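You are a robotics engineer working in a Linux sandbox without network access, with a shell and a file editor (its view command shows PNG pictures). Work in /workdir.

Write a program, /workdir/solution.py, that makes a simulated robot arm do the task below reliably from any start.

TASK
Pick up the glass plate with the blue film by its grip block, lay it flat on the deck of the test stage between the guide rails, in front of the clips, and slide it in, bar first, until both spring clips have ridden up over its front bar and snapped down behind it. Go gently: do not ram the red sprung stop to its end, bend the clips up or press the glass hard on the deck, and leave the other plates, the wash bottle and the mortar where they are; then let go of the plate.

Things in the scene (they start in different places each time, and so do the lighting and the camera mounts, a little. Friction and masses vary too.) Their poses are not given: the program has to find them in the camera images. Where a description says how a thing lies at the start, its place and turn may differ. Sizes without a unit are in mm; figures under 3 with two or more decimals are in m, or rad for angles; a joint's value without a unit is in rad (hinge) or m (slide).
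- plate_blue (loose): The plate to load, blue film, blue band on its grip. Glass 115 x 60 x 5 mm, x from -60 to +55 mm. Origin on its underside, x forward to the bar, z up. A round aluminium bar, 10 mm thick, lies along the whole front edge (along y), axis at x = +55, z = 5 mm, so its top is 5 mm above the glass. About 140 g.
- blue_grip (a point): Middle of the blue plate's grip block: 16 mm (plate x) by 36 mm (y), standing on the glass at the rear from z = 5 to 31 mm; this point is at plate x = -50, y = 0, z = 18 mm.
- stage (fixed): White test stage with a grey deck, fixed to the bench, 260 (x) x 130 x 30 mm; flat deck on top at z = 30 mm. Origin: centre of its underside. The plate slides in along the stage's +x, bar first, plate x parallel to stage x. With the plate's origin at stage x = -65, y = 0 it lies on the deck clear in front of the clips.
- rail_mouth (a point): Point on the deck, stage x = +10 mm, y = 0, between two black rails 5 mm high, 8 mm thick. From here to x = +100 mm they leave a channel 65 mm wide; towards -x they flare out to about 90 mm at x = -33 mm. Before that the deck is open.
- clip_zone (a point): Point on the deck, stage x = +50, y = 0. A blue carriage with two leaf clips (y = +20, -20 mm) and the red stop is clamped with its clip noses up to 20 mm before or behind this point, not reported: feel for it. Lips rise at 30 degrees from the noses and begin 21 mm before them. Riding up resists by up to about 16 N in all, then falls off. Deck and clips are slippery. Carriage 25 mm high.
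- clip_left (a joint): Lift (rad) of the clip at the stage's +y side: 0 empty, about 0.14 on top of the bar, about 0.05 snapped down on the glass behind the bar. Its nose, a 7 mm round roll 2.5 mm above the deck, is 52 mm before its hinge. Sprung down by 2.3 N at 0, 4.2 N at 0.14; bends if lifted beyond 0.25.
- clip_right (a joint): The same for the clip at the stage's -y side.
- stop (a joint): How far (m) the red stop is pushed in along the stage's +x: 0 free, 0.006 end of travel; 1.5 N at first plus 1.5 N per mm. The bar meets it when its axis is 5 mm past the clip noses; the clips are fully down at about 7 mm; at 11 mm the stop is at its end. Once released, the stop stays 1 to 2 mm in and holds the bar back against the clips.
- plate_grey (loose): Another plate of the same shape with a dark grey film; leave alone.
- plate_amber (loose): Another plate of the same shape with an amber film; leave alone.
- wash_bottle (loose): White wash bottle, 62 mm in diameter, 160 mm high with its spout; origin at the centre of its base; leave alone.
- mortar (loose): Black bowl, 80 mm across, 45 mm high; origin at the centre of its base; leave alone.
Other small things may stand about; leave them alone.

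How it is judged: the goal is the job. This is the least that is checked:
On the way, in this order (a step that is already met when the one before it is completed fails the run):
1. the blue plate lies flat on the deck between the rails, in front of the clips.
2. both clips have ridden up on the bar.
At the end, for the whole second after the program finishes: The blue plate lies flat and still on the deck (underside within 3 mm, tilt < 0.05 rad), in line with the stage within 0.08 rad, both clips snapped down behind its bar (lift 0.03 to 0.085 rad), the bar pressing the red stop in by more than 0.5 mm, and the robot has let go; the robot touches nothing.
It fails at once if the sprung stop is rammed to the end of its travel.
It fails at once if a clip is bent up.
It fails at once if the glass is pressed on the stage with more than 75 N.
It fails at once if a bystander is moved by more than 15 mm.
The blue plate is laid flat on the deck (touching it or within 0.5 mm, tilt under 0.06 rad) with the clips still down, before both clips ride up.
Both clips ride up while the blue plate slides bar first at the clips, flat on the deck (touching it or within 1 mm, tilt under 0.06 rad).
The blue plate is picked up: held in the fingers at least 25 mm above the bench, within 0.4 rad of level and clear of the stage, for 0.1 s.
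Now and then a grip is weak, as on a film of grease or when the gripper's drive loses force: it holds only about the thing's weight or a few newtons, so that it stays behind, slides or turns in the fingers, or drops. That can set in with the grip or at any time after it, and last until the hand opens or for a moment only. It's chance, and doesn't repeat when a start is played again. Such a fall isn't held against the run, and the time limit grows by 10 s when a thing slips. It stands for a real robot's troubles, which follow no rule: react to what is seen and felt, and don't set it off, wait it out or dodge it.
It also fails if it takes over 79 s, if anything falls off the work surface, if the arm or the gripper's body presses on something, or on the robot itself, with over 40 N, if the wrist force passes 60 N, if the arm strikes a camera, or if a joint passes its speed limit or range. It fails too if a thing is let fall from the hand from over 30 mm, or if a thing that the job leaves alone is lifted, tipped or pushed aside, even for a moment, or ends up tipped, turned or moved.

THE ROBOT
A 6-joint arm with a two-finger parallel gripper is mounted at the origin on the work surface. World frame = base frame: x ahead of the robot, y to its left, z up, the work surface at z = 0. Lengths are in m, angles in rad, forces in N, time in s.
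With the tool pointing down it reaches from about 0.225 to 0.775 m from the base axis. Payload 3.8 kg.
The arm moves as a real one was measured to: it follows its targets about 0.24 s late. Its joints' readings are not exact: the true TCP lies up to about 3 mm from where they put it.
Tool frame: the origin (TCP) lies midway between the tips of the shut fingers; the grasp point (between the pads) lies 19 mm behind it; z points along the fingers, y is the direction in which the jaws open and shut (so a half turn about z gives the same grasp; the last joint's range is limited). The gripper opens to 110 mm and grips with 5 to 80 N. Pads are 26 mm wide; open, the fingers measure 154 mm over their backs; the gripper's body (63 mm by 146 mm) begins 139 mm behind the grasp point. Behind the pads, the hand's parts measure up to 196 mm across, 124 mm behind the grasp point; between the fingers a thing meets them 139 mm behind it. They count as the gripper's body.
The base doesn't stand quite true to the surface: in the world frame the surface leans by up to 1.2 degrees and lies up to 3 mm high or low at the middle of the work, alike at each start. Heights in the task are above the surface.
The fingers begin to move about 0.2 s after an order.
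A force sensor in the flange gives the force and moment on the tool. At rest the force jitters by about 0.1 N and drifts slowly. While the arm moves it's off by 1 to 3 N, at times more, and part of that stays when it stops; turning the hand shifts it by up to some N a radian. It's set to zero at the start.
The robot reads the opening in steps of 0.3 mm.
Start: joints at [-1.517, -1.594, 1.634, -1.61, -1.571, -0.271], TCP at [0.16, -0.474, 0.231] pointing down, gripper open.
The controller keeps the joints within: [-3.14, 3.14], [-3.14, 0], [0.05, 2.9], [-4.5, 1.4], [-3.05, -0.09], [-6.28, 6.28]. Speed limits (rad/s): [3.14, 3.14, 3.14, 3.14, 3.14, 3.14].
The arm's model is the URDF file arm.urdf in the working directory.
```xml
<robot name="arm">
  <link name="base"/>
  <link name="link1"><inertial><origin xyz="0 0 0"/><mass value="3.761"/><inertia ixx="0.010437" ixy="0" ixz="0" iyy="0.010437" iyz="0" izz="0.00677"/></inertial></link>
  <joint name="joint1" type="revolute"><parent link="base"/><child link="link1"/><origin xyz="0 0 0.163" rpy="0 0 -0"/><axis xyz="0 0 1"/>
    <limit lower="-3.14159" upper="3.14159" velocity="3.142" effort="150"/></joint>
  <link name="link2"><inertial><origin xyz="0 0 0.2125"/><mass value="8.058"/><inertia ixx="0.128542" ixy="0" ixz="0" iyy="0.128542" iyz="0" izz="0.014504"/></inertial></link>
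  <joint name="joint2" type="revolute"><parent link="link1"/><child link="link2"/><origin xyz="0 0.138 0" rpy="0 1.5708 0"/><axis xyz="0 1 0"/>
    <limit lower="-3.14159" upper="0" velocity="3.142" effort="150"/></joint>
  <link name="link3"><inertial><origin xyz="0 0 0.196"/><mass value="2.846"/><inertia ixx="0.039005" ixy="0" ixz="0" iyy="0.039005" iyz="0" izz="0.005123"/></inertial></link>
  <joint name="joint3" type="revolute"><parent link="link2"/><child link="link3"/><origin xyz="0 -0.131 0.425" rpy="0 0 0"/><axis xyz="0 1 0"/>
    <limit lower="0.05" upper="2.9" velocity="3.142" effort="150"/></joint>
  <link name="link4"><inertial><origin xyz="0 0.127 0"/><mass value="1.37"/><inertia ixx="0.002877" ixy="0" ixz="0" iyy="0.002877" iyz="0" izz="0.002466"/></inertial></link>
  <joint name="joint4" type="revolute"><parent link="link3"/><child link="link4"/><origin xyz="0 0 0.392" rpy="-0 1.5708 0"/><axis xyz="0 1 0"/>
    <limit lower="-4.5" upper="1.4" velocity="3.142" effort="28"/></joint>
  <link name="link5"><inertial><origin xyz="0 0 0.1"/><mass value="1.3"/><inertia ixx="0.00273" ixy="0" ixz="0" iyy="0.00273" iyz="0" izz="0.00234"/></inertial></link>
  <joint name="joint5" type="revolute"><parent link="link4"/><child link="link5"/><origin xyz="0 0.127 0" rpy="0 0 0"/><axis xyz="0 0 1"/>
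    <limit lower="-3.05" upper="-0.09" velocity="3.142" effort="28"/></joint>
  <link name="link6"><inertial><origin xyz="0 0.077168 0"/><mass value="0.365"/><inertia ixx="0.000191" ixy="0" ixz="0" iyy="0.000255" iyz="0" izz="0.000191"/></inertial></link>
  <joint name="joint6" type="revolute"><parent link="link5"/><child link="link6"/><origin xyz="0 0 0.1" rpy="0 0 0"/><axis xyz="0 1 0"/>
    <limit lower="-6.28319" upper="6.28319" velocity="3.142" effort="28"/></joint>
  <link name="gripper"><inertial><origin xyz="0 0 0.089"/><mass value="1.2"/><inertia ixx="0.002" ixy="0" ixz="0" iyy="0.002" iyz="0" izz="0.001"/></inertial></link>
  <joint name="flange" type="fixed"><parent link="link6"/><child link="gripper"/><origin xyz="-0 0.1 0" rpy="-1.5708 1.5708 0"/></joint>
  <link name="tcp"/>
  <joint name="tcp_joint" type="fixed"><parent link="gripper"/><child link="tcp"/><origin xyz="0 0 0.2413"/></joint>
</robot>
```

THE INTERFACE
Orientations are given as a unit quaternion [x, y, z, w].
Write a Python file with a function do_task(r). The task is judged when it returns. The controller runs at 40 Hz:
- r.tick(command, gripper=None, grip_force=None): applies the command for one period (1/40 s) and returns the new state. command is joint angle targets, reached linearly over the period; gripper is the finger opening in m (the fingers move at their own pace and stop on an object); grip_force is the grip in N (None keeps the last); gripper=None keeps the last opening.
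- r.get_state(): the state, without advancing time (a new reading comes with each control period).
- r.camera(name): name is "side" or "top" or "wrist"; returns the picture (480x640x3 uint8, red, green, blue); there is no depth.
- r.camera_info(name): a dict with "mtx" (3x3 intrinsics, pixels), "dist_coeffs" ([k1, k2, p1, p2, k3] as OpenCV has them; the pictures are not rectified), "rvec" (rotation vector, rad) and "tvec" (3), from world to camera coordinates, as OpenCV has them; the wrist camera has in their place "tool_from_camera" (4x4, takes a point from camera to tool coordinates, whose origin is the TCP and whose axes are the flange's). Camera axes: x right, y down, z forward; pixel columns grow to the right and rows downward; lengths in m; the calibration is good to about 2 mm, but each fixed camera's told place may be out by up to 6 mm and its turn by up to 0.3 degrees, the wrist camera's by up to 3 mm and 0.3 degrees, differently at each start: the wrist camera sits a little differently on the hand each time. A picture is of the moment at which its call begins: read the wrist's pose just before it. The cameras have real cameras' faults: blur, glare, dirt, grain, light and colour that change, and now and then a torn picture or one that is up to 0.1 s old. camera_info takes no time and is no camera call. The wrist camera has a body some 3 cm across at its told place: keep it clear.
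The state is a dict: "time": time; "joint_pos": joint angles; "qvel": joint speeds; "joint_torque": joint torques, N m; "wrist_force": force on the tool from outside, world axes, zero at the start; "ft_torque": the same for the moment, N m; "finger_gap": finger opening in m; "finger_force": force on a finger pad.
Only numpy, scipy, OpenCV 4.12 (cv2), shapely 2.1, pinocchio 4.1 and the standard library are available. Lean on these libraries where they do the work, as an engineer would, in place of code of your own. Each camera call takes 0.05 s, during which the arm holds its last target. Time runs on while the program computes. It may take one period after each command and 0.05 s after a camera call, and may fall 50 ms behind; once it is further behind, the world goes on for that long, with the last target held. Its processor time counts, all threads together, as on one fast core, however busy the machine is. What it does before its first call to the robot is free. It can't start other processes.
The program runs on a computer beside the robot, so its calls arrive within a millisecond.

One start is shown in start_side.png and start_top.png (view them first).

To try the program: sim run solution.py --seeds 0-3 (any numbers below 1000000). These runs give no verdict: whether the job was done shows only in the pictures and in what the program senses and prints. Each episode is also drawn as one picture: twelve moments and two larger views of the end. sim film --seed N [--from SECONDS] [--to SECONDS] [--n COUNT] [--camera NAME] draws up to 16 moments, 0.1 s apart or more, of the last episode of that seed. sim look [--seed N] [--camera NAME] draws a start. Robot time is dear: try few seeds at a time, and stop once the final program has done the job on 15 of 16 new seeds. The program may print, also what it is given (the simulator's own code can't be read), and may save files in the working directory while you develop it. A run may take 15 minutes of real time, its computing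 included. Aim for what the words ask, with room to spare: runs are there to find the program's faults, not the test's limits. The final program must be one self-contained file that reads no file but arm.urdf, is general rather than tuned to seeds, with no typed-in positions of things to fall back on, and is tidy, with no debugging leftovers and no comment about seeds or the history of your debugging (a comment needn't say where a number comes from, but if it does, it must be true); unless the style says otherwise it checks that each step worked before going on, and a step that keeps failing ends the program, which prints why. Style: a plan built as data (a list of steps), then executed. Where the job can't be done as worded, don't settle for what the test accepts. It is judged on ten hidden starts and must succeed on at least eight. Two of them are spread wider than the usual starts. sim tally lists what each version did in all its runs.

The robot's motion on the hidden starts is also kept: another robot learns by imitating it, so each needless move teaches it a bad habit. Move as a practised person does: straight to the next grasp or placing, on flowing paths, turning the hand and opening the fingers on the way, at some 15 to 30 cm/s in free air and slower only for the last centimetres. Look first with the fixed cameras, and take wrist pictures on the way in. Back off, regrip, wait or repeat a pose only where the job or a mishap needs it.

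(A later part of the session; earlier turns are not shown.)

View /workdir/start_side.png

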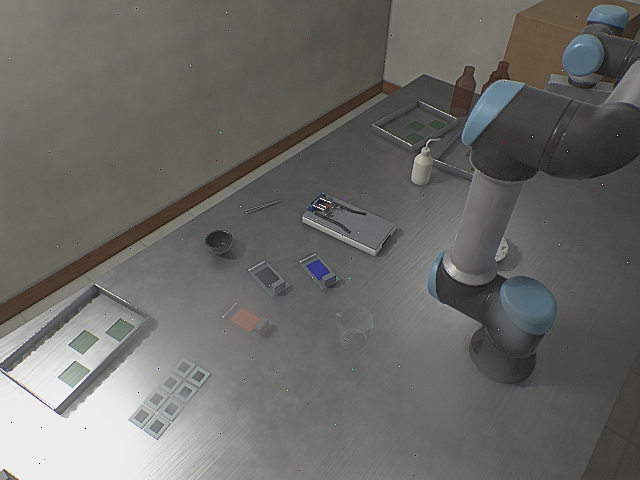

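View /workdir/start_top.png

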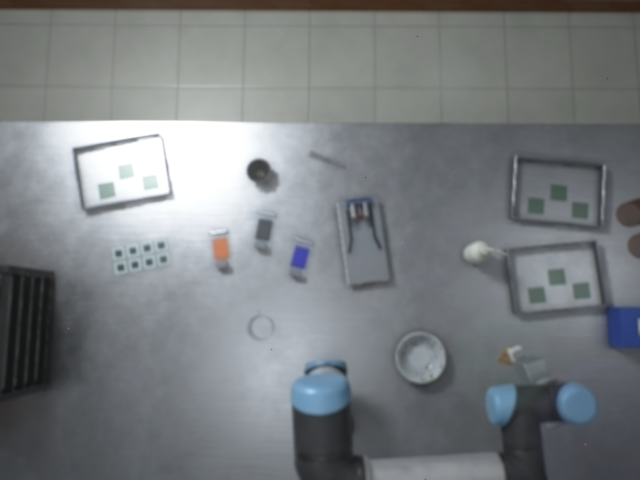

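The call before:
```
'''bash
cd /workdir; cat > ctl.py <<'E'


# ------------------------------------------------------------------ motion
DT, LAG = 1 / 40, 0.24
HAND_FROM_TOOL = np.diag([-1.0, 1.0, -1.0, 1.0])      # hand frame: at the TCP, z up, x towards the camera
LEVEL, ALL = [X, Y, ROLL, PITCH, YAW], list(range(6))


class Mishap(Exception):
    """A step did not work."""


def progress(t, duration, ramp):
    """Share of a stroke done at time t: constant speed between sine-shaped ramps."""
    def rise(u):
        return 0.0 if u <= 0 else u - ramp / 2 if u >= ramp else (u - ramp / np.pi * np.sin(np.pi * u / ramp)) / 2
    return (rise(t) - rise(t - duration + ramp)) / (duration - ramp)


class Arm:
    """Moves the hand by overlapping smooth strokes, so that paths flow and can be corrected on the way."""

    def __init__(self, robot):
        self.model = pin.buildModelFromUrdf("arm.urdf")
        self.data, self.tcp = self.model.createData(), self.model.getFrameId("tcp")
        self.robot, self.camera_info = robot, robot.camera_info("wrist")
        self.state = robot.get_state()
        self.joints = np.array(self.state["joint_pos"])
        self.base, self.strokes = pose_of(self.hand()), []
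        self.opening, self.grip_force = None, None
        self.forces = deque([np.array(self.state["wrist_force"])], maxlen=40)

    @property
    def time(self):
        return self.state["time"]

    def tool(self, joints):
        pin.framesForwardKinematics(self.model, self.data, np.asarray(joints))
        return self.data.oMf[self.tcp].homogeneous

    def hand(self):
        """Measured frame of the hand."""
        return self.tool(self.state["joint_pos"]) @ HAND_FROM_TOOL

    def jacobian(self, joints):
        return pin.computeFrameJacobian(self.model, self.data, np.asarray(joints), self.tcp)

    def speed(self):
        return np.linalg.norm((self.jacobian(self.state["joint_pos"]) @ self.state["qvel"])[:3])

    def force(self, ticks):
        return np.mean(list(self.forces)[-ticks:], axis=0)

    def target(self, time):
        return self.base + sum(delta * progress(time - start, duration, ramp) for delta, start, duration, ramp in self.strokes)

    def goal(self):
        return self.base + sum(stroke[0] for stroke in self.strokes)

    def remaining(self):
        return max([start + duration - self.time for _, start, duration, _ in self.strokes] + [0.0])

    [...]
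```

```text
seed 1: ran (20.2 s, 0.7 s of it while the program computed)
  peaks (forces smoothed over 0.04 s; joint_speed as a share of its limit): {'wrist_N': 14.85, 'joint_speed': 0.29}
  printed:
    0.5513743615207914 [0.5643 0.3107 0.     0.     0.     0.2239] 0.8498954772949219 [ 0.5703 -0.1696  0.      0.      0.      0.2775]
    3.70 z0.145 v0.30 q0.51 20 [0.5697 0.2992 0.2411] [0.5643 0.3107 0.     0.2239] bar 0.370
    3.98 z0.138 v0.26 q0.49 29 [0.5688 0.3    0.2284] [0.5688 0.3001 0.0002 0.2205] bar 0.441
    4.20 z0.130 v0.12 q0.50 32 [0.5688 0.2998 0.233 ] [0.5688 0.2998 0.0013 0.237 ] bar 0.570
    4.42 z0.112 v0.12 q0.50 36 [0.5684 0.2995 0.2383] [0.5687 0.2996 0.0025 0.2397] bar 0.604
    4.65 z0.082 v0.15 q0.50 40 [0.5688 0.2994 0.2451] [0.5687 0.2995 0.003  0.2412] bar 0.560
    4.88 z0.049 v0.14 q0.50 40 [0.569  0.2991 0.2445] [0.5688 0.2994 0.0034 0.2421] bar 0.557
    grip 0.3250000000000002 0.033252000000000004 51.612495705485344
    [ 0.05   0.    -0.011 -0.    -0.     0.   ]
      5.75 hand 40 [ 0.0503 -0.0005  0.0022] [ 0.0506 -0.0087 -0.0215]
      5.83 hand 40 [ 0.0506  0.0005 -0.0199] [ 0.0509 -0.0086 -0.0198]
      6.05 hand 40 [ 0.0505  0.0005 -0.0199] [ 0.0508 -0.0087 -0.0204]
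      6.28 hand 40 [ 0.0505  0.0005 -0.0206] [ 0.0509 -0.0083 -0.0248]
      6.50 hand 40 [ 0.0505  0.0005 -0.0205] [ 0.0508 -0.0091 -0.0363]
      6.72 hand 40 [ 0.0506  0.0005 -0.0203] [ 0.0508 -0.0094 -0.0379]
      6.95 hand 40 [ 0.0506  0.0005 -0.0201] [ 0.0508 -0.0095 -0.0337]
      7.17 hand 40 [ 0.0506  0.0004 -0.0192] [ 0.0508 -0.0095 -0.0346]
      7.40 hand 40 [ 0.0506  0.0005 -0.0211] [ 0.0508 -0.0093 -0.0351]
      7.62 hand 40 [ 0.0506  0.0005 -0.0203] [ 0.0508 -0.0095 -0.0416]
      7.85 hand 40 [ 0.0506  0.0005 -0.0208] [ 0.0508 -0.0094 -0.0419]
      8.05 hand 40 [ 0.0506  0.0005 -0.0203] [ 0.0508 -0.0095 -0.04  ]
      8.28 hand 40 [ 0.0506  0.0005 -0.0209] [ 0.0508 -0.0093 -0.0446]
    8.28 z0.079 v0.26 12 [ 0.5616 -0.1702  0.3837] [ 0.5703 -0.1696  0.      0.2775]
      8.50 hand 40 [ 0.0506  0.0004 -0.0185] [ 0.0509 -0.0086 -0.0441]
    8.50 z0.079 v0.15 0 [ 0.5688 -0.1679  0.3987] [ 0.5703 -0.1696  0.      0.2775]
      8.72 hand 40 [ 0.0506  0.0005 -0.0202] [ 0.051  -0.0081 -0.0546]
    8.72 z0.078 v0.04 0 [ 0.5648 -0.1705  0.3187] [ 0.5703 -0.1696  0.      0.2775]
      8.93 hand 40 [ 0.0505  0.0004 -0.0174] [ 0.051  -0.0079 -0.0562]
    8.93 z0.070 v0.06 8 [ 0.5782 -0.1629  0.4527] [ 0.5703 -0.1696  0.      0.2775]
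      9.15 hand 40 [ 0.0505  0.0004 -0.0194] [ 0.051  -0.0075 -0.0611]
    9.15 z0.057 v0.06 15 [ 0.5629 -0.1723  0.502 ] [ 0.5703 -0.1696  0.      0.2775]
    pre 9.575 [ 0.4593 -0.2006  0.047   0.      0.      0.2753]
    touch 10.7 [ 0.4594 -0.2007  0.0427 -0.0003 -0.0002  0.2753] 0.04103133689628647
      11.30 hand 35 [ 0.0512  0.0002 -0.023 ] [ 0.0521 -0.0048 -0.0969]
      12.35 hand 34 [ 0.0513  0.0002 -0.0243] [ 0.0522 -0.0045 -0.1006]
      13.40 hand 34 [ 0.0514  0.0002 -0.0235] [ 0.0523 -0.0042 -0.1053]
      14.45 hand 33 [ 0.0513  0.0002 -0.0253] [ 0.0523 -0.0038 -0.1073]
      15.50 hand 34 [ 0.051   0.0008 -0.0152] [ 0.0519 -0.0045 -0.1079]
    fell 0.04139797188659789 11.079253164370613
      17.10 hand 37 [ 0.0506  0.0008 -0.0064] [ 0.0514 -0.006  -0.0671]
      17.80 hand 37 [ 0.0504  0.0025 -0.051 ] [ 0.0508 -0.0084 -0.041 ]
    log 37479
seed 2: stopped at 79.00 s: out of time (79.0 s, 0.17 s of it while the program computed)
  peaks (forces smoothed over 0.04 s; joint_speed as a share of its limit): {'wrist_N': 2.62, 'joint_speed': 0.31}
  printed:
    0.5351832710529125 [0.5327 0.3567 0.     0.     0.     0.1234] 0.8973860144615173 [ 0.6127 -0.0904  0.      0.      0.     -0.2497]
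    3.35 z0.144 v0.30 q0.40 34 [0.523  0.3522 0.1112] [0.523  0.3522 0.0002 0.1133] bar 0.261
    3.58 z0.137 v0.25 q0.46 35 [0.5228 0.353  0.0823] [0.5229 0.3526 0.0004 0.0973] bar 0.237
    3.80 z0.129 v0.10 q0.50 34 [0.523  0.3525 0.1044] [0.523  0.3525 0.0014 0.1058] bar 0.231
    4.03 z0.111 v0.12 q0.52 38 [0.5229 0.3527 0.097 ] [0.523  0.3526 0.002  0.1029] bar 0.231
    4.25 z0.081 v0.16 q0.52 40 [0.523  0.3529 0.1029] [0.523  0.3526 0.0024 0.1023] bar 0.244
    4.47 z0.047 v0.14 q0.52 40 [0.5237 0.3525 0.1016] [0.5231 0.3526 0.0019 0.1024] bar 0.234
    grip 0.3249999999999993 0.033252000000000004 51.15506149828434
    [ 0.05  -0.    -0.011 -0.    -0.    -0.   ]
      5.35 hand 40 [ 0.0502 -0.0007  0.015 ] [ 0.0508 -0.0067 -0.0685]
      5.42 hand 40 [ 0.0502 -0.0008  0.0156] [ 0.0508 -0.0067 -0.0674]
      5.65 hand 40 [ 0.05   -0.0007  0.0141] [ 0.0506 -0.0068 -0.0645]
      5.88 hand 40 [ 0.0501 -0.0006  0.0123] [ 0.0507 -0.007  -0.0648]
      6.10 hand 40 [ 0.0501 -0.0006  0.0157] [ 0.0506 -0.0077 -0.0536]
      6.33 hand 40 [ 0.0501 -0.0006  0.0143] [ 0.0505 -0.0087 -0.0363]
      6.55 hand 40 [ 0.0501 -0.0006  0.0137] [ 0.0505 -0.0088 -0.0387]
      6.78 hand 40 [ 0.0501 -0.0007  0.0122] [ 0.0506 -0.0082 -0.0527]
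      7.00 hand 40 [ 0.0502 -0.0006  0.0132] [ 0.0505 -0.0085 -0.0426]
      7.22 hand 40 [ 0.0502 -0.0007  0.0122] [ 0.0505 -0.0089 -0.0266]
      7.45 hand 40 [ 0.0502 -0.0007  0.0133] [ 0.0505 -0.0087 -0.0325]
      7.67 hand 40 [ 0.0502 -0.0007  0.0135] [ 0.0505 -0.0089 -0.025 ]
    7.67 z0.078 v0.22 23 [ 0.5986 -0.0931 -0.2605] [ 0.6127 -0.0904  0.     -0.2497]
      7.90 hand 40 [ 0.0502 -0.0006  0.0139] [ 0.0506 -0.0084 -0.0439]
    7.95 z0.078 v0.08 27 [ 0.5985 -0.0919 -0.2621] [ 0.5984 -0.092  -0.0013 -0.256 ]
      8.12 hand 40 [ 0.0502 -0.0006  0.0143] [ 0.0506 -0.0082 -0.0474]
    8.18 z0.073 v0.04 35 [ 0.5981 -0.0918 -0.2549] [ 0.5981 -0.0919 -0.0017 -0.2548]
      8.35 hand 40 [ 0.0501 -0.0007  0.0137] [ 0.0506 -0.0077 -0.0546]
    8.40 z0.061 v0.08 41 [ 0.5977 -0.0921 -0.2492] [ 0.598  -0.092  -0.0017 -0.2529]
      8.55 hand 40 [ 0.0501 -0.0007  0.0161] [ 0.0507 -0.0074 -0.0552]
    8.60 z0.051 v0.04 33 [ 0.5977 -0.0924 -0.2411] [ 0.5979 -0.0921 -0.0018 -0.2496]
      8.78 hand 40 [ 0.0501 -0.0007  0.0157] [ 0.0506 -0.0074 -0.0556]
    8.82 z0.046 v0.01 32 [ 0.5965 -0.097  -0.2382] [ 0.5978 -0.0923 -0.0018 -0.2506]
      9.00 hand 40 [ 0.0501 -0.0007  0.0161] [ 0.0506 -0.0074 -0.0541]
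    9.05 z0.045 v0.00 30 [ 0.5966 -0.0969 -0.2357] [ 0.5978 -0.0925 -0.0017 -0.2504]
      9.22 hand 40 [ 0.0501 -0.0007  0.0158] [ 0.0507 -0.0073 -0.0562]
    9.28 z0.045 v0.00 29 [ 0.5965 -0.0969 -0.2345] [ 0.5977 -0.0927 -0.0016 -0.2496]
      9.43 hand 40 [ 0.0501 -0.0007  0.0154] [ 0.0506 -0.0074 -0.0535]
    9.47 z0.045 v0.00 30 [ 0.5965 -0.0969 -0.2384] [ 0.5967 -0.0965 -0.0025 -0.2312]
      9.65 hand 40 [ 0.0501 -0.0007  0.015 ] [ 0.0506 -0.0074 -0.052 ]
    9.70 z0.045 v0.00 31 [ 0.5977 -0.0925 -0.2386] [ 0.5967 -0.0965 -0.0023 -0.2299]
      9.88 hand 40 [ 0.0501 -0.0007  0.0154] [ 0.0506 -0.0074 -0.0525]
    9.93 z0.045 v0.02 30 [ 0.5966 -0.0968 -0.2328] [ 0.5966 -0.0967 -0.0031 -0.2309]
      10.10 hand 40 [ 0.0501 -0.0007  0.0158] [ 0.0507 -0.0073 -0.0543]
    10.15 z0.045 v0.01 31 [ 0.5967 -0.0972 -0.2378] [ 0.5966 -0.0969 -0.0035 -0.233 ]
      10.30 hand 40 [ 0.0501 -0.0007  0.0153] [ 0.0507 -0.0072 -0.057 ]
    10.35 z0.044 v0.00 33 [ 0.5963 -0.0972 -0.2351] [ 0.5966 -0.0969 -0.0036 -0.232 ]
      10.53 hand 40 [ 0.0501 -0.0007  0.0163] [ 0.0506 -0.0075 -0.0514]
    10.57 z0.044 v0.00 32 [ 0.5965 -0.0972 -0.2333] [ 0.5965 -0.097  -0.0039 -0.2315]
      10.75 hand 40 [ 0.0501 -0.0007  0.0156] [ 0.0506 -0.0073 -0.0558]
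    10.80 z0.043 v0.00 33 [ 0.5964 -0.0973 -0.2353] [ 0.5965 -0.0971 -0.0043 -0.2318]
      10.97 hand 40 [ 0.0501 -0.0007  0.0148] [ 0.0507 -0.0073 -0.0529]
    11.03 z0.043 v0.00 35 [ 0.5964 -0.0974 -0.2353] [ 0.5965 -0.0971 -0.0046 -0.2313]
      11.18 hand 40 [ 0.0501 -0.0007  0.0155] [ 0.0507 -0.0073 -0.0563]
    11.22 z0.043 v0.00 33 [ 0.5965 -0.0973 -0.2342] [ 0.5965 -0.0972 -0.0048 -0.2333]
      11.40 hand 40 [ 0.0501 -0.0007  0.0156] [ 0.0506 -0.0074 -0.0525]
    11.45 z0.043 v0.00 35 [ 0.5965 -0.0973 -0.2354] [ 0.5965 -0.0973 -0.0049 -0.2338]
      11.62 hand 40 [ 0.0501 -0.0007  0.0157] [ 0.0506 -0.0075 -0.0533]
    11.68 z0.042 v0.00 33 [ 0.5965 -0.0973 -0.2342] [ 0.5964 -0.0973 -0.005  -0.233 ]
      11.85 hand 40 [ 0.0501 -0.0007  0.0142] [ 0.0507 -0.0074 -0.0527]
    11.90 z0.042 v0.00 33 [ 0.5966 -0.0972 -0.2352] [ 0.5965 -0.0973 -0.005  -0.2329]
      12.05 hand 40 [ 0.0501 -0.0007  0.0162] [ 0.0506 -0.0075 -0.0506]
    12.10 z0.042 v0.00 33 [ 0.5966 -0.0973 -0.2362] [ 0.5965 -0.0973 -0.0051 -0.2332]
      12.28 hand 40 [ 0.0501 -0.0007  0.0144] [ 0.0506 -0.0075 -0.0495]
    12.32 z0.042 v0.00 33 [ 0.5966 -0.0973 -0.2326] [ 0.5965 -0.0973 -0.0051 -0.2326]
      12.50 hand 40 [ 0.0501 -0.0007  0.0156] [ 0.0507 -0.0074 -0.0524]
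    12.55 z0.042 v0.00 34 [ 0.5965 -0.0973 -0.2344] [ 0.5965 -0.0972 -0.0051 -0.2324]
      12.72 hand 40 [ 0.0501 -0.0007  0.0143] [ 0.0507 -0.0073 -0.0561]
    12.78 z0.042 v0.00 34 [ 0.5965 -0.0973 -0.2348] [ 0.5965 -0.0972 -0.0051 -0.2325]
      12.93 hand 40 [ 0.0501 -0.0007  0.0141] [ 0.0507 -0.0074 -0.0536]
    12.97 z0.042 v0.00 34 [ 0.5966 -0.0973 -0.2352] [ 0.5965 -0.0972 -0.0051 -0.2324]
      13.15 hand 40 [ 0.0501 -0.0007  0.0143] [ 0.0507 -0.0073 -0.0546]
    13.20 z0.042 v0.00 33 [ 0.5965 -0.0972 -0.2339] [ 0.5966 -0.0972 -0.0051 -0.2324]
      13.38 hand 40 [ 0.0501 -0.0007  0.0157] [ 0.0506 -0.0076 -0.0485]
    13.43 z0.042 v0.00 35 [ 0.5966 -0.0973 -0.2347] [ 0.5965 -0.0972 -0.0051 -0.2322]
      13.60 hand 40 [ 0.0501 -0.0007  0.0148] [ 0.0506 -0.0075 -0.049 ]
    13.65 z0.042 v0.00 33 [ 0.5966 -0.0972 -0.2334] [ 0.5965 -0.0972 -0.0051 -0.2318]
      13.80 hand 40 [ 0.0501 -0.0007  0.0143] [ 0.0506 -0.0075 -0.0496]
    13.85 z0.042 v0.00 34 [ 0.5966 -0.0972 -0.2354] [ 0.5965 -0.0972 -0.0051 -0.2321]
      14.03 hand 40 [ 0.0501 -0.0007  0.015 ] [ 0.0506 -0.0076 -0.0503]
    14.07 z0.042 v0.00 33 [ 0.5965 -0.0972 -0.2342] [ 0.5965 -0.0972 -0.0051 -0.2321]
      14.25 hand 40 [ 0.0501 -0.0007  0.0144] [ 0.0507 -0.0075 -0.0518]
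    14.30 z0.042 v0.00 34 [ 0.5965 -0.0973 -0.2354] [ 0.5965 -0.0972 -0.0051 -0.2322]
      14.47 hand 40 [ 0.0501 -0.0007  0.0149] [ 0.0506 -0.0074 -0.0535]
    14.53 z0.042 v0.00 34 [ 0.5965 -0.0973 -0.2339] [ 0.5965 -0.0972 -0.0051 -0.232 ]
      14.68 hand 40 [ 0.0501 -0.0007  0.0151] [ 0.0507 -0.0073 -0.0526]
    14.72 z0.042 v0.00 33 [ 0.5966 -0.0972 -0.2349] [ 0.5965 -0.0972 -0.0051 -0.2321]
      14.90 hand 40 [ 0.0501 -0.0007  0.0155] [ 0.0506 -0.0074 -0.0508]
    14.95 z0.042 v0.00 33 [ 0.5966 -0.0972 -0.2338] [ 0.5965 -0.0972 -0.005  -0.232 ]
      15.12 hand 40 [ 0.0501 -0.0007  0.0142] [ 0.0507 -0.0074 -0.0533]
    15.18 z0.042 v0.00 34 [ 0.5965 -0.0972 -0.2337] [ 0.5965 -0.0972 -0.005  -0.232 ]
      15.35 hand 40 [ 0.0501 -0.0007  0.0149] [ 0.0507 -0.0075 -0.0507]
    15.40 z0.042 v0.00 34 [ 0.5966 -0.0973 -0.2361] [ 0.5965 -0.0972 -0.0051 -0.2322]
      15.55 hand 40 [ 0.0501 -0.0007  0.0151] [ 0.0506 -0.0074 -0.0541]
    15.60 z0.042 v0.00 33 [ 0.5966 -0.0972 -0.2343] [ 0.5965 -0.0972 -0.0051 -0.2321]
      15.78 hand 40 [ 0.0501 -0.0007  0.0155] [ 0.0506 -0.0074 -0.0523]
    15.82 z0.042 v0.00 35 [ 0.5965 -0.0973 -0.2353] [ 0.5965 -0.0972 -0.0051 -0.232 ]
      16.00 hand 40 [ 0.0501 -0.0007  0.0153] [ 0.0506 -0.0074 -0.0526]
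    16.05 z0.042 v0.00 35 [ 0.5966 -0.0973 -0.2349] [ 0.5965 -0.0972 -0.0051 -0.2321]
      16.23 hand 40 [ 0.0501 -0.0007  0.0151] [ 0.0506 -0.0075 -0.0498]
    16.27 z0.042 v0.00 34 [ 0.5966 -0.0973 -0.236 ] [ 0.5965 -0.0972 -0.0051 -0.2322]
      16.45 hand 40 [ 0.0501 -0.0007  0.0152] [ 0.0507 -0.0073 -0.0537]
    16.50 z0.042 v0.00 34 [ 0.5966 -0.0972 -0.2347] [ 0.5965 -0.0972 -0.0051 -0.2324]
      16.68 hand 40 [ 0.0501 -0.0007  0.0141] [ 0.0506 -0.0075 -0.0514]
    16.73 z0.042 v0.00 34 [ 0.5966 -0.0972 -0.2343] [ 0.5965 -0.0972 -0.0051 -0.2325]
      16.90 hand 40 [ 0.0501 -0.0007  0.0141] [ 0.0506 -0.0074 -0.051 ]
    16.95 z0.042 v0.00 35 [ 0.5965 -0.0972 -0.234 ] [ 0.5965 -0.0972 -0.005  -0.2321]
      17.10 hand 40 [ 0.0501 -0.0007  0.0149] [ 0.0507 -0.0074 -0.0504]
    17.15 z0.042 v0.00 34 [ 0.5966 -0.0972 -0.2348] [ 0.5965 -0.0972 -0.0051 -0.2322]
      17.32 hand 40 [ 0.0501 -0.0007  0.0151] [ 0.0506 -0.0076 -0.0498]
    17.38 z0.042 v0.00 33 [ 0.5966 -0.0973 -0.2361] [ 0.5965 -0.0972 -0.0051 -0.2324]
      17.55 hand 40 [ 0.0501 -0.0007  0.0151] [ 0.0507 -0.0075 -0.0529]
    17.60 z0.042 v0.00 33 [ 0.5965 -0.0972 -0.2343] [ 0.5965 -0.0972 -0.0051 -0.2324]
      17.77 hand 40 [ 0.0501 -0.0007  0.015 ] [ 0.0506 -0.0075 -0.0532]
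    17.82 z0.042 v0.00 33 [ 0.5966 -0.0972 -0.2346] [ 0.5965 -0.0972 -0.0051 -0.2321]
      17.98 hand 40 [ 0.0501 -0.0007  0.016 ] [ 0.0506 -0.0076 -0.0495]
    18.02 z0.042 v0.00 34 [ 0.5965 -0.0972 -0.2351] [ 0.5965 -0.0972 -0.0051 -0.2322]
      18.20 hand 40 [ 0.0501 -0.0007  0.0153] [ 0.0506 -0.0074 -0.0532]
    18.25 z0.042 v0.00 33 [ 0.5965 -0.0972 -0.2332] [ 0.5965 -0.0972 -0.0051 -0.232 ]
      18.43 hand 40 [ 0.0501 -0.0007  0.0143] [ 0.0506 -0.0076 -0.0498]
    18.48 z0.042 v0.00 34 [ 0.5966 -0.0972 -0.2332] [ 0.5965 -0.0972 -0.0051 -0.232 ]
      18.65 hand 40 [ 0.0502 -0.0007  0.0155] [ 0.0506 -0.0076 -0.0496]
    18.70 z0.042 v0.00 34 [ 0.5966 -0.0972 -0.235 ] [ 0.5965 -0.0972 -0.0051 -0.232 ]
      18.85 hand 40 [ 0.0501 -0.0007  0.0154] [ 0.0506 -0.0074 -0.054 ]
    18.90 z0.042 v0.00 33 [ 0.5965 -0.0973 -0.2351] [ 0.5965 -0.0972 -0.0051 -0.232 ]
      19.07 hand 40 [ 0.0501 -0.0007  0.0147] [ 0.0506 -0.0074 -0.0515]
    19.12 z0.042 v0.00 34 [ 0.5966 -0.0972 -0.2354] [ 0.5965 -0.0972 -0.0051 -0.2321]
      19.30 hand 40 [ 0.0501 -0.0007  0.0151] [ 0.0506 -0.0074 -0.0523]
    19.35 z0.042 v0.00 33 [ 0.5966 -0.0972 -0.2346] [ 0.5965 -0.0972 -0.0051 -0.2322]
      19.52 hand 40 [ 0.0501 -0.0007  0.0146] [ 0.0506 -0.0075 -0.053 ]
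    19.57 z0.042 v0.00 33 [ 0.5966 -0.0972 -0.2354] [ 0.5966 -0.0972 -0.0051 -0.2324]
      19.73 hand 40 [ 0.0501 -0.0007  0.0155] [ 0.0506 -0.0074 -0.0543]
    19.77 z0.042 v0.00 33 [ 0.5966 -0.0971 -0.2345] [ 0.5966 -0.0972 -0.005  -0.2325]
      19.95 hand 40 [ 0.0502 -0.0007  0.0151] [ 0.0507 -0.0074 -0.0529]
    20.00 z0.042 v0.00 34 [ 0.5966 -0.0972 -0.2351] [ 0.5966 -0.0972 -0.0051 -0.2326]
      20.18 hand 40 [ 0.0501 -0.0007  0.0146] [ 0.0506 -0.0075 -0.0511]
    20.23 z0.042 v0.00 34 [ 0.5966 -0.0972 -0.234 ] [ 0.5966 -0.0971 -0.0051 -0.2326]
      20.40 hand 40 [ 0.0501 -0.0007  0.0144] [ 0.0506 -0.0076 -0.0501]
    20.45 z0.042 v0.00 34 [ 0.5965 -0.0971 -0.234 ] [ 0.5966 -0.0971 -0.0051 -0.2322]
      20.60 hand 40 [ 0.0501 -0.0007  0.0144] [ 0.0506 -0.0075 -0.0482]
    20.65 z0.042 v0.00 34 [ 0.5965 -0.0972 -0.2345] [ 0.5965 -0.0971 -0.0051 -0.2321]
      20.82 hand 40 [ 0.0502 -0.0007  0.0146] [ 0.0507 -0.0075 -0.0496]
    20.88 z0.042 v0.00 34 [ 0.5965 -0.0972 -0.2332] [ 0.5965 -0.0971 -0.0051 -0.232 ]
      21.05 hand 40 [ 0.0501 -0.0007  0.0156] [ 0.0507 -0.0073 -0.0525]
    21.10 z0.042 v0.00 35 [ 0.5966 -0.0972 -0.2354] [ 0.5965 -0.0971 -0.0051 -0.2318]
< truncated lines 193-521 >
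...0.0157] [ 0.0506 -0.0075 -0.0499]
    57.90 z0.042 v0.00 34 [ 0.5965 -0.0972 -0.2338] [ 0.5965 -0.0972 -0.0052 -0.2322]
      58.08 hand 40 [ 0.0501 -0.0007  0.0151] [ 0.0506 -0.0076 -0.0499]
    58.12 z0.042 v0.00 34 [ 0.5965 -0.0973 -0.236 ] [ 0.5965 -0.0972 -0.0051 -0.2323]
      58.30 hand 40 [ 0.0501 -0.0007  0.0154] [ 0.0507 -0.0074 -0.0517]
    58.35 z0.042 v0.00 36 [ 0.5965 -0.0973 -0.235 ] [ 0.5965 -0.0972 -0.0051 -0.2322]
      58.52 hand 40 [ 0.0501 -0.0007  0.0159] [ 0.0506 -0.0076 -0.05  ]
    58.58 z0.042 v0.00 33 [ 0.5966 -0.0973 -0.2357] [ 0.5965 -0.0972 -0.0051 -0.2325]
      58.75 hand 40 [ 0.0501 -0.0007  0.0151] [ 0.0506 -0.0076 -0.0465]
    58.80 z0.042 v0.00 33 [ 0.5966 -0.0973 -0.2336] [ 0.5965 -0.0972 -0.0051 -0.2325]
      58.98 hand 40 [ 0.0501 -0.0007  0.0149] [ 0.0506 -0.0074 -0.0494]
    59.02 z0.042 v0.00 34 [ 0.5966 -0.0972 -0.2354] [ 0.5965 -0.0972 -0.0051 -0.2325]
      59.20 hand 40 [ 0.0501 -0.0007  0.0149] [ 0.0507 -0.0074 -0.055 ]
    59.25 z0.042 v0.00 34 [ 0.5966 -0.0972 -0.2338] [ 0.5965 -0.0972 -0.005  -0.2324]
      59.42 hand 40 [ 0.0501 -0.0007  0.015 ] [ 0.0506 -0.0074 -0.0515]
    59.48 z0.042 v0.00 34 [ 0.5965 -0.0973 -0.2348] [ 0.5965 -0.0972 -0.005  -0.2327]
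      59.65 hand 40 [ 0.0501 -0.0007  0.0145] [ 0.0506 -0.0076 -0.0516]
    59.70 z0.042 v0.00 33 [ 0.5965 -0.0973 -0.2352] [ 0.5965 -0.0972 -0.005  -0.2325]
      59.88 hand 40 [ 0.0501 -0.0007  0.015 ] [ 0.0506 -0.0075 -0.0488]
    59.92 z0.042 v0.00 33 [ 0.5965 -0.0973 -0.2361] [ 0.5965 -0.0972 -0.005  -0.2327]
      60.10 hand 40 [ 0.0501 -0.0007  0.015 ] [ 0.0507 -0.0074 -0.053 ]
    60.15 z0.042 v0.00 34 [ 0.5965 -0.0973 -0.2347] [ 0.5965 -0.0972 -0.005  -0.2324]
      60.33 hand 40 [ 0.0501 -0.0007  0.0154] [ 0.0506 -0.0075 -0.052 ]
    60.38 z0.042 v0.00 34 [ 0.5965 -0.0972 -0.2342] [ 0.5965 -0.0972 -0.005  -0.2325]
      60.55 hand 40 [ 0.0501 -0.0007  0.0144] [ 0.0506 -0.0075 -0.0519]
    60.60 z0.042 v0.00 34 [ 0.5966 -0.0972 -0.2349] [ 0.5965 -0.0972 -0.0051 -0.2323]
      60.77 hand 40 [ 0.0501 -0.0007  0.0148] [ 0.0507 -0.0073 -0.0556]
    60.83 z0.042 v0.00 33 [ 0.5966 -0.0973 -0.236 ] [ 0.5965 -0.0972 -0.0051 -0.2326]
      61.00 hand 40 [ 0.0501 -0.0007  0.0154] [ 0.0506 -0.0075 -0.0529]
    61.05 z0.042 v0.00 33 [ 0.5965 -0.0972 -0.2351] [ 0.5965 -0.0972 -0.005  -0.2326]
      61.23 hand 40 [ 0.0501 -0.0007  0.0152] [ 0.0506 -0.0075 -0.0495]
    61.27 z0.042 v0.00 34 [ 0.5965 -0.0972 -0.2344] [ 0.5965 -0.0972 -0.0051 -0.2327]
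      61.45 hand 40 [ 0.0501 -0.0007  0.0155] [ 0.0506 -0.0075 -0.0494]
    61.50 z0.042 v0.00 34 [ 0.5966 -0.0972 -0.234 ] [ 0.5965 -0.0972 -0.005  -0.2324]
      61.67 hand 40 [ 0.0501 -0.0007  0.0161] [ 0.0506 -0.0075 -0.0494]
    61.73 z0.042 v0.00 33 [ 0.5966 -0.0972 -0.2349] [ 0.5965 -0.0972 -0.005  -0.2323]
      61.90 hand 40 [ 0.0501 -0.0007  0.0154] [ 0.0506 -0.0075 -0.0486]
    61.95 z0.042 v0.00 35 [ 0.5965 -0.0972 -0.2347] [ 0.5965 -0.0972 -0.0051 -0.2322]
      62.12 hand 40 [ 0.0501 -0.0007  0.0149] [ 0.0507 -0.0075 -0.0521]
    62.17 z0.042 v0.00 34 [ 0.5966 -0.0972 -0.2342] [ 0.5965 -0.0972 -0.0051 -0.2321]
      62.35 hand 40 [ 0.0501 -0.0007  0.0148] [ 0.0506 -0.0075 -0.0506]
    62.40 z0.042 v0.00 34 [ 0.5966 -0.0972 -0.234 ] [ 0.5965 -0.0972 -0.005  -0.2318]
      62.58 hand 40 [ 0.0501 -0.0007  0.0158] [ 0.0506 -0.0076 -0.0465]
    62.62 z0.042 v0.00 33 [ 0.5965 -0.0971 -0.2339] [ 0.5965 -0.0972 -0.0051 -0.2316]
      62.80 hand 40 [ 0.0501 -0.0007  0.0143] [ 0.0507 -0.0074 -0.0556]
    62.85 z0.042 v0.00 34 [ 0.5965 -0.0972 -0.2323] [ 0.5965 -0.0972 -0.0051 -0.2313]
      63.02 hand 40 [ 0.0501 -0.0007  0.0156] [ 0.0507 -0.0074 -0.0547]
    63.08 z0.042 v0.00 33 [ 0.5966 -0.0972 -0.2334] [ 0.5965 -0.0972 -0.005  -0.2312]
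      63.25 hand 40 [ 0.0501 -0.0007  0.0149] [ 0.0507 -0.0074 -0.0544]
    63.30 z0.042 v0.00 33 [ 0.5966 -0.0973 -0.2349] [ 0.5965 -0.0972 -0.005  -0.2311]
      63.48 hand 40 [ 0.0501 -0.0007  0.0144] [ 0.0506 -0.0074 -0.0492]
    63.52 z0.042 v0.00 33 [ 0.5966 -0.0972 -0.2358] [ 0.5965 -0.0972 -0.005  -0.2311]
      63.70 hand 40 [ 0.0501 -0.0007  0.0152] [ 0.0506 -0.0074 -0.0499]
    63.75 z0.042 v0.00 33 [ 0.5965 -0.0973 -0.2349] [ 0.5965 -0.0972 -0.005  -0.2312]
      63.92 hand 40 [ 0.0501 -0.0007  0.0136] [ 0.0506 -0.0075 -0.0502]
    63.98 z0.042 v0.00 33 [ 0.5966 -0.0973 -0.2343] [ 0.5965 -0.0972 -0.005  -0.2311]
      64.15 hand 40 [ 0.0501 -0.0007  0.0154] [ 0.0506 -0.0075 -0.05  ]
    64.20 z0.042 v0.00 33 [ 0.5966 -0.0972 -0.2338] [ 0.5965 -0.0972 -0.0049 -0.2311]
      64.38 hand 40 [ 0.0501 -0.0007  0.0158] [ 0.0506 -0.0074 -0.0526]
    64.42 z0.042 v0.00 33 [ 0.5965 -0.0973 -0.2346] [ 0.5965 -0.0972 -0.0049 -0.2313]
      64.60 hand 40 [ 0.0501 -0.0007  0.0159] [ 0.0506 -0.0074 -0.0504]
    64.65 z0.042 v0.00 34 [ 0.5966 -0.0972 -0.2352] [ 0.5965 -0.0972 -0.0049 -0.2315]
      64.83 hand 40 [ 0.0501 -0.0007  0.0148] [ 0.0507 -0.0074 -0.0545]
    64.88 z0.042 v0.00 33 [ 0.5966 -0.0972 -0.2355] [ 0.5965 -0.0972 -0.005  -0.2317]
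      65.05 hand 40 [ 0.0501 -0.0007  0.0149] [ 0.0506 -0.0075 -0.0496]
    65.10 z0.042 v0.00 34 [ 0.5965 -0.0972 -0.2344] [ 0.5965 -0.0972 -0.0049 -0.2317]
      65.28 hand 40 [ 0.0501 -0.0007  0.0152] [ 0.0506 -0.0075 -0.0501]
    65.33 z0.042 v0.00 34 [ 0.5966 -0.0972 -0.2343] [ 0.5965 -0.0972 -0.005  -0.2317]
      65.50 hand 40 [ 0.0502 -0.0007  0.0159] [ 0.0507 -0.0075 -0.051 ]
    65.55 z0.042 v0.00 33 [ 0.5966 -0.0972 -0.2345] [ 0.5965 -0.0972 -0.005  -0.2321]
      65.72 hand 40 [ 0.0501 -0.0007  0.0142] [ 0.0506 -0.0074 -0.0527]
    65.78 z0.042 v0.00 34 [ 0.5966 -0.0972 -0.2324] [ 0.5965 -0.0972 -0.005  -0.232 ]
      65.95 hand 40 [ 0.0501 -0.0007  0.015 ] [ 0.0506 -0.0075 -0.0499]
    66.00 z0.042 v0.00 34 [ 0.5965 -0.0972 -0.2345] [ 0.5965 -0.0972 -0.005  -0.232 ]
      66.17 hand 40 [ 0.0501 -0.0007  0.0156] [ 0.0506 -0.0074 -0.0508]
    66.22 z0.042 v0.00 35 [ 0.5965 -0.0972 -0.2362] [ 0.5965 -0.0972 -0.005  -0.232 ]
      66.40 hand 40 [ 0.0501 -0.0007  0.0162] [ 0.0506 -0.0076 -0.0489]
    66.45 z0.042 v0.00 34 [ 0.5966 -0.0972 -0.2342] [ 0.5965 -0.0972 -0.005  -0.232 ]
      66.62 hand 40 [ 0.0502 -0.0007  0.0155] [ 0.0507 -0.0075 -0.0497]
    66.67 z0.042 v0.00 34 [ 0.5966 -0.0972 -0.2344] [ 0.5966 -0.0972 -0.0051 -0.2322]
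      66.85 hand 40 [ 0.0501 -0.0007  0.015 ] [ 0.0506 -0.0074 -0.0511]
    66.90 z0.042 v0.00 33 [ 0.5966 -0.0972 -0.2346] [ 0.5966 -0.0972 -0.005  -0.2322]
      67.08 hand 40 [ 0.0501 -0.0007  0.0161] [ 0.0507 -0.0073 -0.0544]
    67.12 z0.042 v0.00 33 [ 0.5966 -0.0971 -0.234 ] [ 0.5965 -0.0971 -0.005  -0.2317]
      67.30 hand 40 [ 0.0501 -0.0007  0.0148] [ 0.0506 -0.0075 -0.0513]
    67.35 z0.042 v0.00 34 [ 0.5965 -0.0972 -0.235 ] [ 0.5965 -0.0971 -0.005  -0.232 ]
      67.53 hand 40 [ 0.0501 -0.0007  0.0152] [ 0.0506 -0.0074 -0.0514]
    67.58 z0.042 v0.00 34 [ 0.5966 -0.0972 -0.2345] [ 0.5965 -0.0971 -0.005  -0.2319]
      67.75 hand 40 [ 0.0501 -0.0007  0.0157] [ 0.0506 -0.0075 -0.0501]
    67.80 z0.042 v0.00 33 [ 0.5966 -0.0971 -0.2343] [ 0.5965 -0.0971 -0.005  -0.2317]
      67.97 hand 40 [ 0.0501 -0.0007  0.0145] [ 0.0506 -0.0075 -0.0489]
    68.03 z0.042 v0.00 34 [ 0.5965 -0.0972 -0.2356] [ 0.5965 -0.0971 -0.005  -0.2317]
      68.20 hand 40 [ 0.0501 -0.0007  0.0143] [ 0.0506 -0.0074 -0.0536]
    68.25 z0.042 v0.00 34 [ 0.5966 -0.0972 -0.2339] [ 0.5965 -0.0971 -0.005  -0.2315]
      68.42 hand 40 [ 0.0501 -0.0007  0.0146] [ 0.0507 -0.0074 -0.0528]
    68.47 z0.042 v0.00 34 [ 0.5966 -0.0972 -0.2338] [ 0.5965 -0.0971 -0.005  -0.2315]
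      68.65 hand 40 [ 0.0501 -0.0007  0.0153] [ 0.0506 -0.0073 -0.0543]
    68.70 z0.042 v0.00 33 [ 0.5966 -0.0972 -0.2349] [ 0.5965 -0.0971 -0.005  -0.2319]
      68.88 hand 40 [ 0.0501 -0.0007  0.0144] [ 0.0506 -0.0075 -0.0507]
    68.92 z0.042 v0.00 32 [ 0.5966 -0.0972 -0.2342] [ 0.5966 -0.0971 -0.005  -0.232 ]
      69.10 hand 40 [ 0.0501 -0.0007  0.0154] [ 0.0507 -0.0073 -0.0532]
    69.15 z0.042 v0.00 33 [ 0.5966 -0.0972 -0.2333] [ 0.5966 -0.0972 -0.005  -0.232 ]
      69.33 hand 40 [ 0.0501 -0.0007  0.0152] [ 0.0506 -0.0075 -0.0523]
    69.38 z0.042 v0.00 33 [ 0.5966 -0.0972 -0.2331] [ 0.5966 -0.0972 -0.005  -0.2319]
      69.55 hand 40 [ 0.0501 -0.0007  0.0147] [ 0.0506 -0.0075 -0.0516]
    69.60 z0.042 v0.00 34 [ 0.5966 -0.0972 -0.2352] [ 0.5966 -0.0972 -0.005  -0.2319]
      69.78 hand 40 [ 0.0501 -0.0007  0.0154] [ 0.0506 -0.0075 -0.0537]
    69.83 z0.042 v0.00 34 [ 0.5966 -0.0972 -0.2338] [ 0.5966 -0.0972 -0.005  -0.2318]
      70.00 hand 40 [ 0.0501 -0.0007  0.014 ] [ 0.0507 -0.0075 -0.0528]
    70.05 z0.042 v0.00 33 [ 0.5966 -0.0972 -0.2351] [ 0.5966 -0.0972 -0.005  -0.232 ]
      70.22 hand 40 [ 0.0501 -0.0007  0.015 ] [ 0.0506 -0.0075 -0.0506]
    70.28 z0.042 v0.00 34 [ 0.5966 -0.0972 -0.2343] [ 0.5966 -0.0972 -0.0051 -0.2319]
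      70.45 hand 40 [ 0.0501 -0.0007  0.0147] [ 0.0506 -0.0075 -0.0509]
    70.50 z0.042 v0.00 33 [ 0.5966 -0.0972 -0.2341] [ 0.5966 -0.0972 -0.005  -0.2316]
      70.67 hand 40 [ 0.0501 -0.0007  0.0143] [ 0.0506 -0.0076 -0.0478]
    70.72 z0.042 v0.00 34 [ 0.5966 -0.0972 -0.234 ] [ 0.5965 -0.0972 -0.005  -0.2317]
      70.90 hand 40 [ 0.0501 -0.0007  0.0151] [ 0.0506 -0.0076 -0.0482]
    70.95 z0.042 v0.00 33 [ 0.5966 -0.0972 -0.2343] [ 0.5965 -0.0972 -0.005  -0.2318]
      71.12 hand 40 [ 0.0501 -0.0007  0.0145] [ 0.0506 -0.0075 -0.0522]
    71.17 z0.042 v0.00 35 [ 0.5966 -0.0972 -0.2326] [ 0.5965 -0.0972 -0.0051 -0.2316]
      71.35 hand 40 [ 0.0501 -0.0007  0.0147] [ 0.0507 -0.0073 -0.0537]
    71.40 z0.042 v0.00 33 [ 0.5966 -0.0972 -0.2342] [ 0.5965 -0.0972 -0.005  -0.2316]
      71.58 hand 40 [ 0.0501 -0.0007  0.0152] [ 0.0506 -0.0074 -0.049 ]
    71.62 z0.042 v0.00 33 [ 0.5966 -0.0972 -0.2343] [ 0.5965 -0.0972 -0.005  -0.2314]
      71.80 hand 40 [ 0.0501 -0.0007  0.0157] [ 0.0506 -0.0075 -0.0496]
    71.85 z0.042 v0.00 33 [ 0.5966 -0.0973 -0.2349] [ 0.5965 -0.0972 -0.005  -0.2315]
      72.03 hand 40 [ 0.0501 -0.0007  0.0151] [ 0.0507 -0.0074 -0.0536]
    72.08 z0.042 v0.00 33 [ 0.5965 -0.0972 -0.2347] [ 0.5965 -0.0972 -0.005  -0.2316]
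      72.25 hand 40 [ 0.0501 -0.0007  0.0158] [ 0.0506 -0.0075 -0.0508]
    72.30 z0.042 v0.00 34 [ 0.5965 -0.0973 -0.2336] [ 0.5965 -0.0972 -0.005  -0.2317]
      72.47 hand 40 [ 0.0501 -0.0007  0.0145] [ 0.0507 -0.0074 -0.0566]
    72.53 z0.042 v0.00 34 [ 0.5965 -0.0973 -0.2348] [ 0.5965 -0.0972 -0.005  -0.2318]
      72.70 hand 40 [ 0.0501 -0.0007  0.0156] [ 0.0506 -0.0075 -0.0524]
    72.75 z0.042 v0.00 35 [ 0.5965 -0.0972 -0.2327] [ 0.5965 -0.0972 -0.005  -0.2319]
      72.92 hand 40 [ 0.0501 -0.0007  0.0143] [ 0.0507 -0.0074 -0.053 ]
    72.97 z0.042 v0.00 33 [ 0.5966 -0.0972 -0.2337] [ 0.5965 -0.0972 -0.005  -0.2319]
      73.15 hand 40 [ 0.0501 -0.0007  0.0151] [ 0.0506 -0.0074 -0.0507]
    73.20 z0.042 v0.00 33 [ 0.5966 -0.0972 -0.2341] [ 0.5965 -0.0972 -0.005  -0.2318]
      73.38 hand 40 [ 0.0502 -0.0007  0.0147] [ 0.0506 -0.0075 -0.0475]
    73.42 z0.042 v0.00 34 [ 0.5966 -0.0973 -0.235 ] [ 0.5965 -0.0972 -0.005  -0.2315]
      73.60 hand 40 [ 0.0501 -0.0007  0.015 ] [ 0.0506 -0.0075 -0.0516]
    73.65 z0.042 v0.00 33 [ 0.5965 -0.0972 -0.233 ] [ 0.5965 -0.0972 -0.0051 -0.2313]
      73.83 hand 40 [ 0.0501 -0.0007  0.0148] [ 0.0506 -0.0075 -0.0506]
    73.88 z0.042 v0.00 33 [ 0.5965 -0.0972 -0.2344] [ 0.5965 -0.0972 -0.0051 -0.2311]
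      74.05 hand 40 [ 0.0501 -0.0007  0.0153] [ 0.0506 -0.0075 -0.0474]
    74.10 z0.042 v0.00 34 [ 0.5966 -0.0972 -0.2346] [ 0.5965 -0.0972 -0.005  -0.2311]
      74.28 hand 40 [ 0.0501 -0.0007  0.0162] [ 0.0507 -0.0074 -0.0541]
    74.33 z0.042 v0.00 33 [ 0.5966 -0.0972 -0.2343] [ 0.5965 -0.0972 -0.005  -0.2313]
      74.50 hand 40 [ 0.0501 -0.0007  0.0148] [ 0.0507 -0.0074 -0.0512]
    74.55 z0.042 v0.00 34 [ 0.5966 -0.0973 -0.235 ] [ 0.5965 -0.0972 -0.005  -0.2314]
      74.72 hand 40 [ 0.0501 -0.0007  0.0147] [ 0.0506 -0.0076 -0.0476]
    74.78 z0.042 v0.00 34 [ 0.5966 -0.0973 -0.2354] [ 0.5965 -0.0972 -0.005  -0.2316]
      74.95 hand 40 [ 0.0501 -0.0007  0.0143] [ 0.0507 -0.0074 -0.0506]
    75.00 z0.042 v0.00 33 [ 0.5966 -0.0972 -0.2344] [ 0.5965 -0.0972 -0.005  -0.2317]
      75.17 hand 40 [ 0.0501 -0.0007  0.0157] [ 0.0506 -0.0075 -0.0492]
    75.22 z0.042 v0.00 35 [ 0.5965 -0.0972 -0.2344] [ 0.5965 -0.0972 -0.005  -0.2318]
      75.40 hand 40 [ 0.0501 -0.0007  0.0149] [ 0.0506 -0.0074 -0.052 ]
    75.45 z0.042 v0.00 34 [ 0.5965 -0.0972 -0.2334] [ 0.5965 -0.0972 -0.005  -0.2318]
      75.62 hand 40 [ 0.0501 -0.0007  0.0149] [ 0.0506 -0.0074 -0.0531]
    75.67 z0.042 v0.00 32 [ 0.5966 -0.0971 -0.2326] [ 0.5965 -0.0972 -0.005  -0.2315]
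      75.85 hand 40 [ 0.0501 -0.0007  0.0151] [ 0.0506 -0.0075 -0.0502]
    75.90 z0.042 v0.00 34 [ 0.5966 -0.0972 -0.2359] [ 0.5965 -0.0972 -0.005  -0.2316]
      76.08 hand 40 [ 0.0501 -0.0007  0.0157] [ 0.0507 -0.0073 -0.0577]
    76.12 z0.042 v0.00 34 [ 0.5965 -0.0972 -0.2346] [ 0.5965 -0.0972 -0.005  -0.2316]
      76.30 hand 40 [ 0.0501 -0.0007  0.0152] [ 0.0506 -0.0075 -0.0516]
    76.35 z0.042 v0.00 34 [ 0.5966 -0.0972 -0.2355] [ 0.5965 -0.0971 -0.005  -0.2316]
      76.53 hand 40 [ 0.0501 -0.0007  0.0144] [ 0.0506 -0.0075 -0.0508]
    76.58 z0.042 v0.00 34 [ 0.5966 -0.0972 -0.2348] [ 0.5965 -0.0971 -0.0051 -0.2317]
      76.75 hand 40 [ 0.0501 -0.0007  0.0153] [ 0.0506 -0.0075 -0.0491]
    76.80 z0.042 v0.00 33 [ 0.5965 -0.0971 -0.2339] [ 0.5965 -0.0971 -0.005  -0.2316]
      76.97 hand 40 [ 0.0501 -0.0007  0.0148] [ 0.0506 -0.0074 -0.0529]
    77.03 z0.042 v0.00 34 [ 0.5966 -0.0972 -0.2349] [ 0.5965 -0.0971 -0.005  -0.2316]
      77.20 hand 40 [ 0.0501 -0.0007  0.015 ] [ 0.0506 -0.0074 -0.0518]
    77.25 z0.042 v0.00 33 [ 0.5965 -0.0971 -0.2333] [ 0.5965 -0.0971 -0.005  -0.2318]
      77.42 hand 40 [ 0.0501 -0.0007  0.0143] [ 0.0506 -0.0076 -0.0487]
    77.47 z0.042 v0.00 32 [ 0.5966 -0.0971 -0.2335] [ 0.5965 -0.0971 -0.005  -0.2315]
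      77.65 hand 40 [ 0.0501 -0.0007  0.0148] [ 0.0506 -0.0074 -0.0518]
    77.70 z0.042 v0.00 34 [ 0.5966 -0.0971 -0.2343] [ 0.5965 -0.0971 -0.005  -0.2314]
      77.88 hand 40 [ 0.0501 -0.0007  0.016 ] [ 0.0507 -0.0074 -0.0546]
    77.92 z0.042 v0.00 33 [ 0.5966 -0.0971 -0.2332] [ 0.5965 -0.0971 -0.005  -0.2312]
      78.10 hand 40 [ 0.0501 -0.0007  0.0153] [ 0.0506 -0.0075 -0.0531]
    78.15 z0.042 v0.00 33 [ 0.5966 -0.0972 -0.2343] [ 0.5965 -0.0971 -0.005  -0.231 ]
      78.33 hand 40 [ 0.0501 -0.0007  0.0147] [ 0.0506 -0.0075 -0.0524]
    78.38 z0.042 v0.00 33 [ 0.5965 -0.0972 -0.2337] [ 0.5965 -0.0971 -0.005  -0.231 ]
      78.55 hand 40 [ 0.0501 -0.0007  0.0158] [ 0.0506 -0.0075 -0.0529]
    78.60 z0.042 v0.00 33 [ 0.5966 -0.0972 -0.2336] [ 0.5965 -0.0971 -0.005  -0.231 ]
      78.78 hand 40 [ 0.0501 -0.0007  0.0154] [ 0.0506 -0.0074 -0.0521]
    78.83 z0.042 v0.00 33 [ 0.5966 -0.0972 -0.233 ] [ 0.5965 -0.0971 -0.005  -0.231 ]
seed 1 drawn, picture: /workdir/pics/film_6_1.png
seed 2 drawn, picture: /workdir/pics/film_6_2.png
2 run
Traceback (most recent call last):
  File "<string>", line 1, in <module>
    import matplotlib
ModuleNotFoundError: No module named 'matplotlib'
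```

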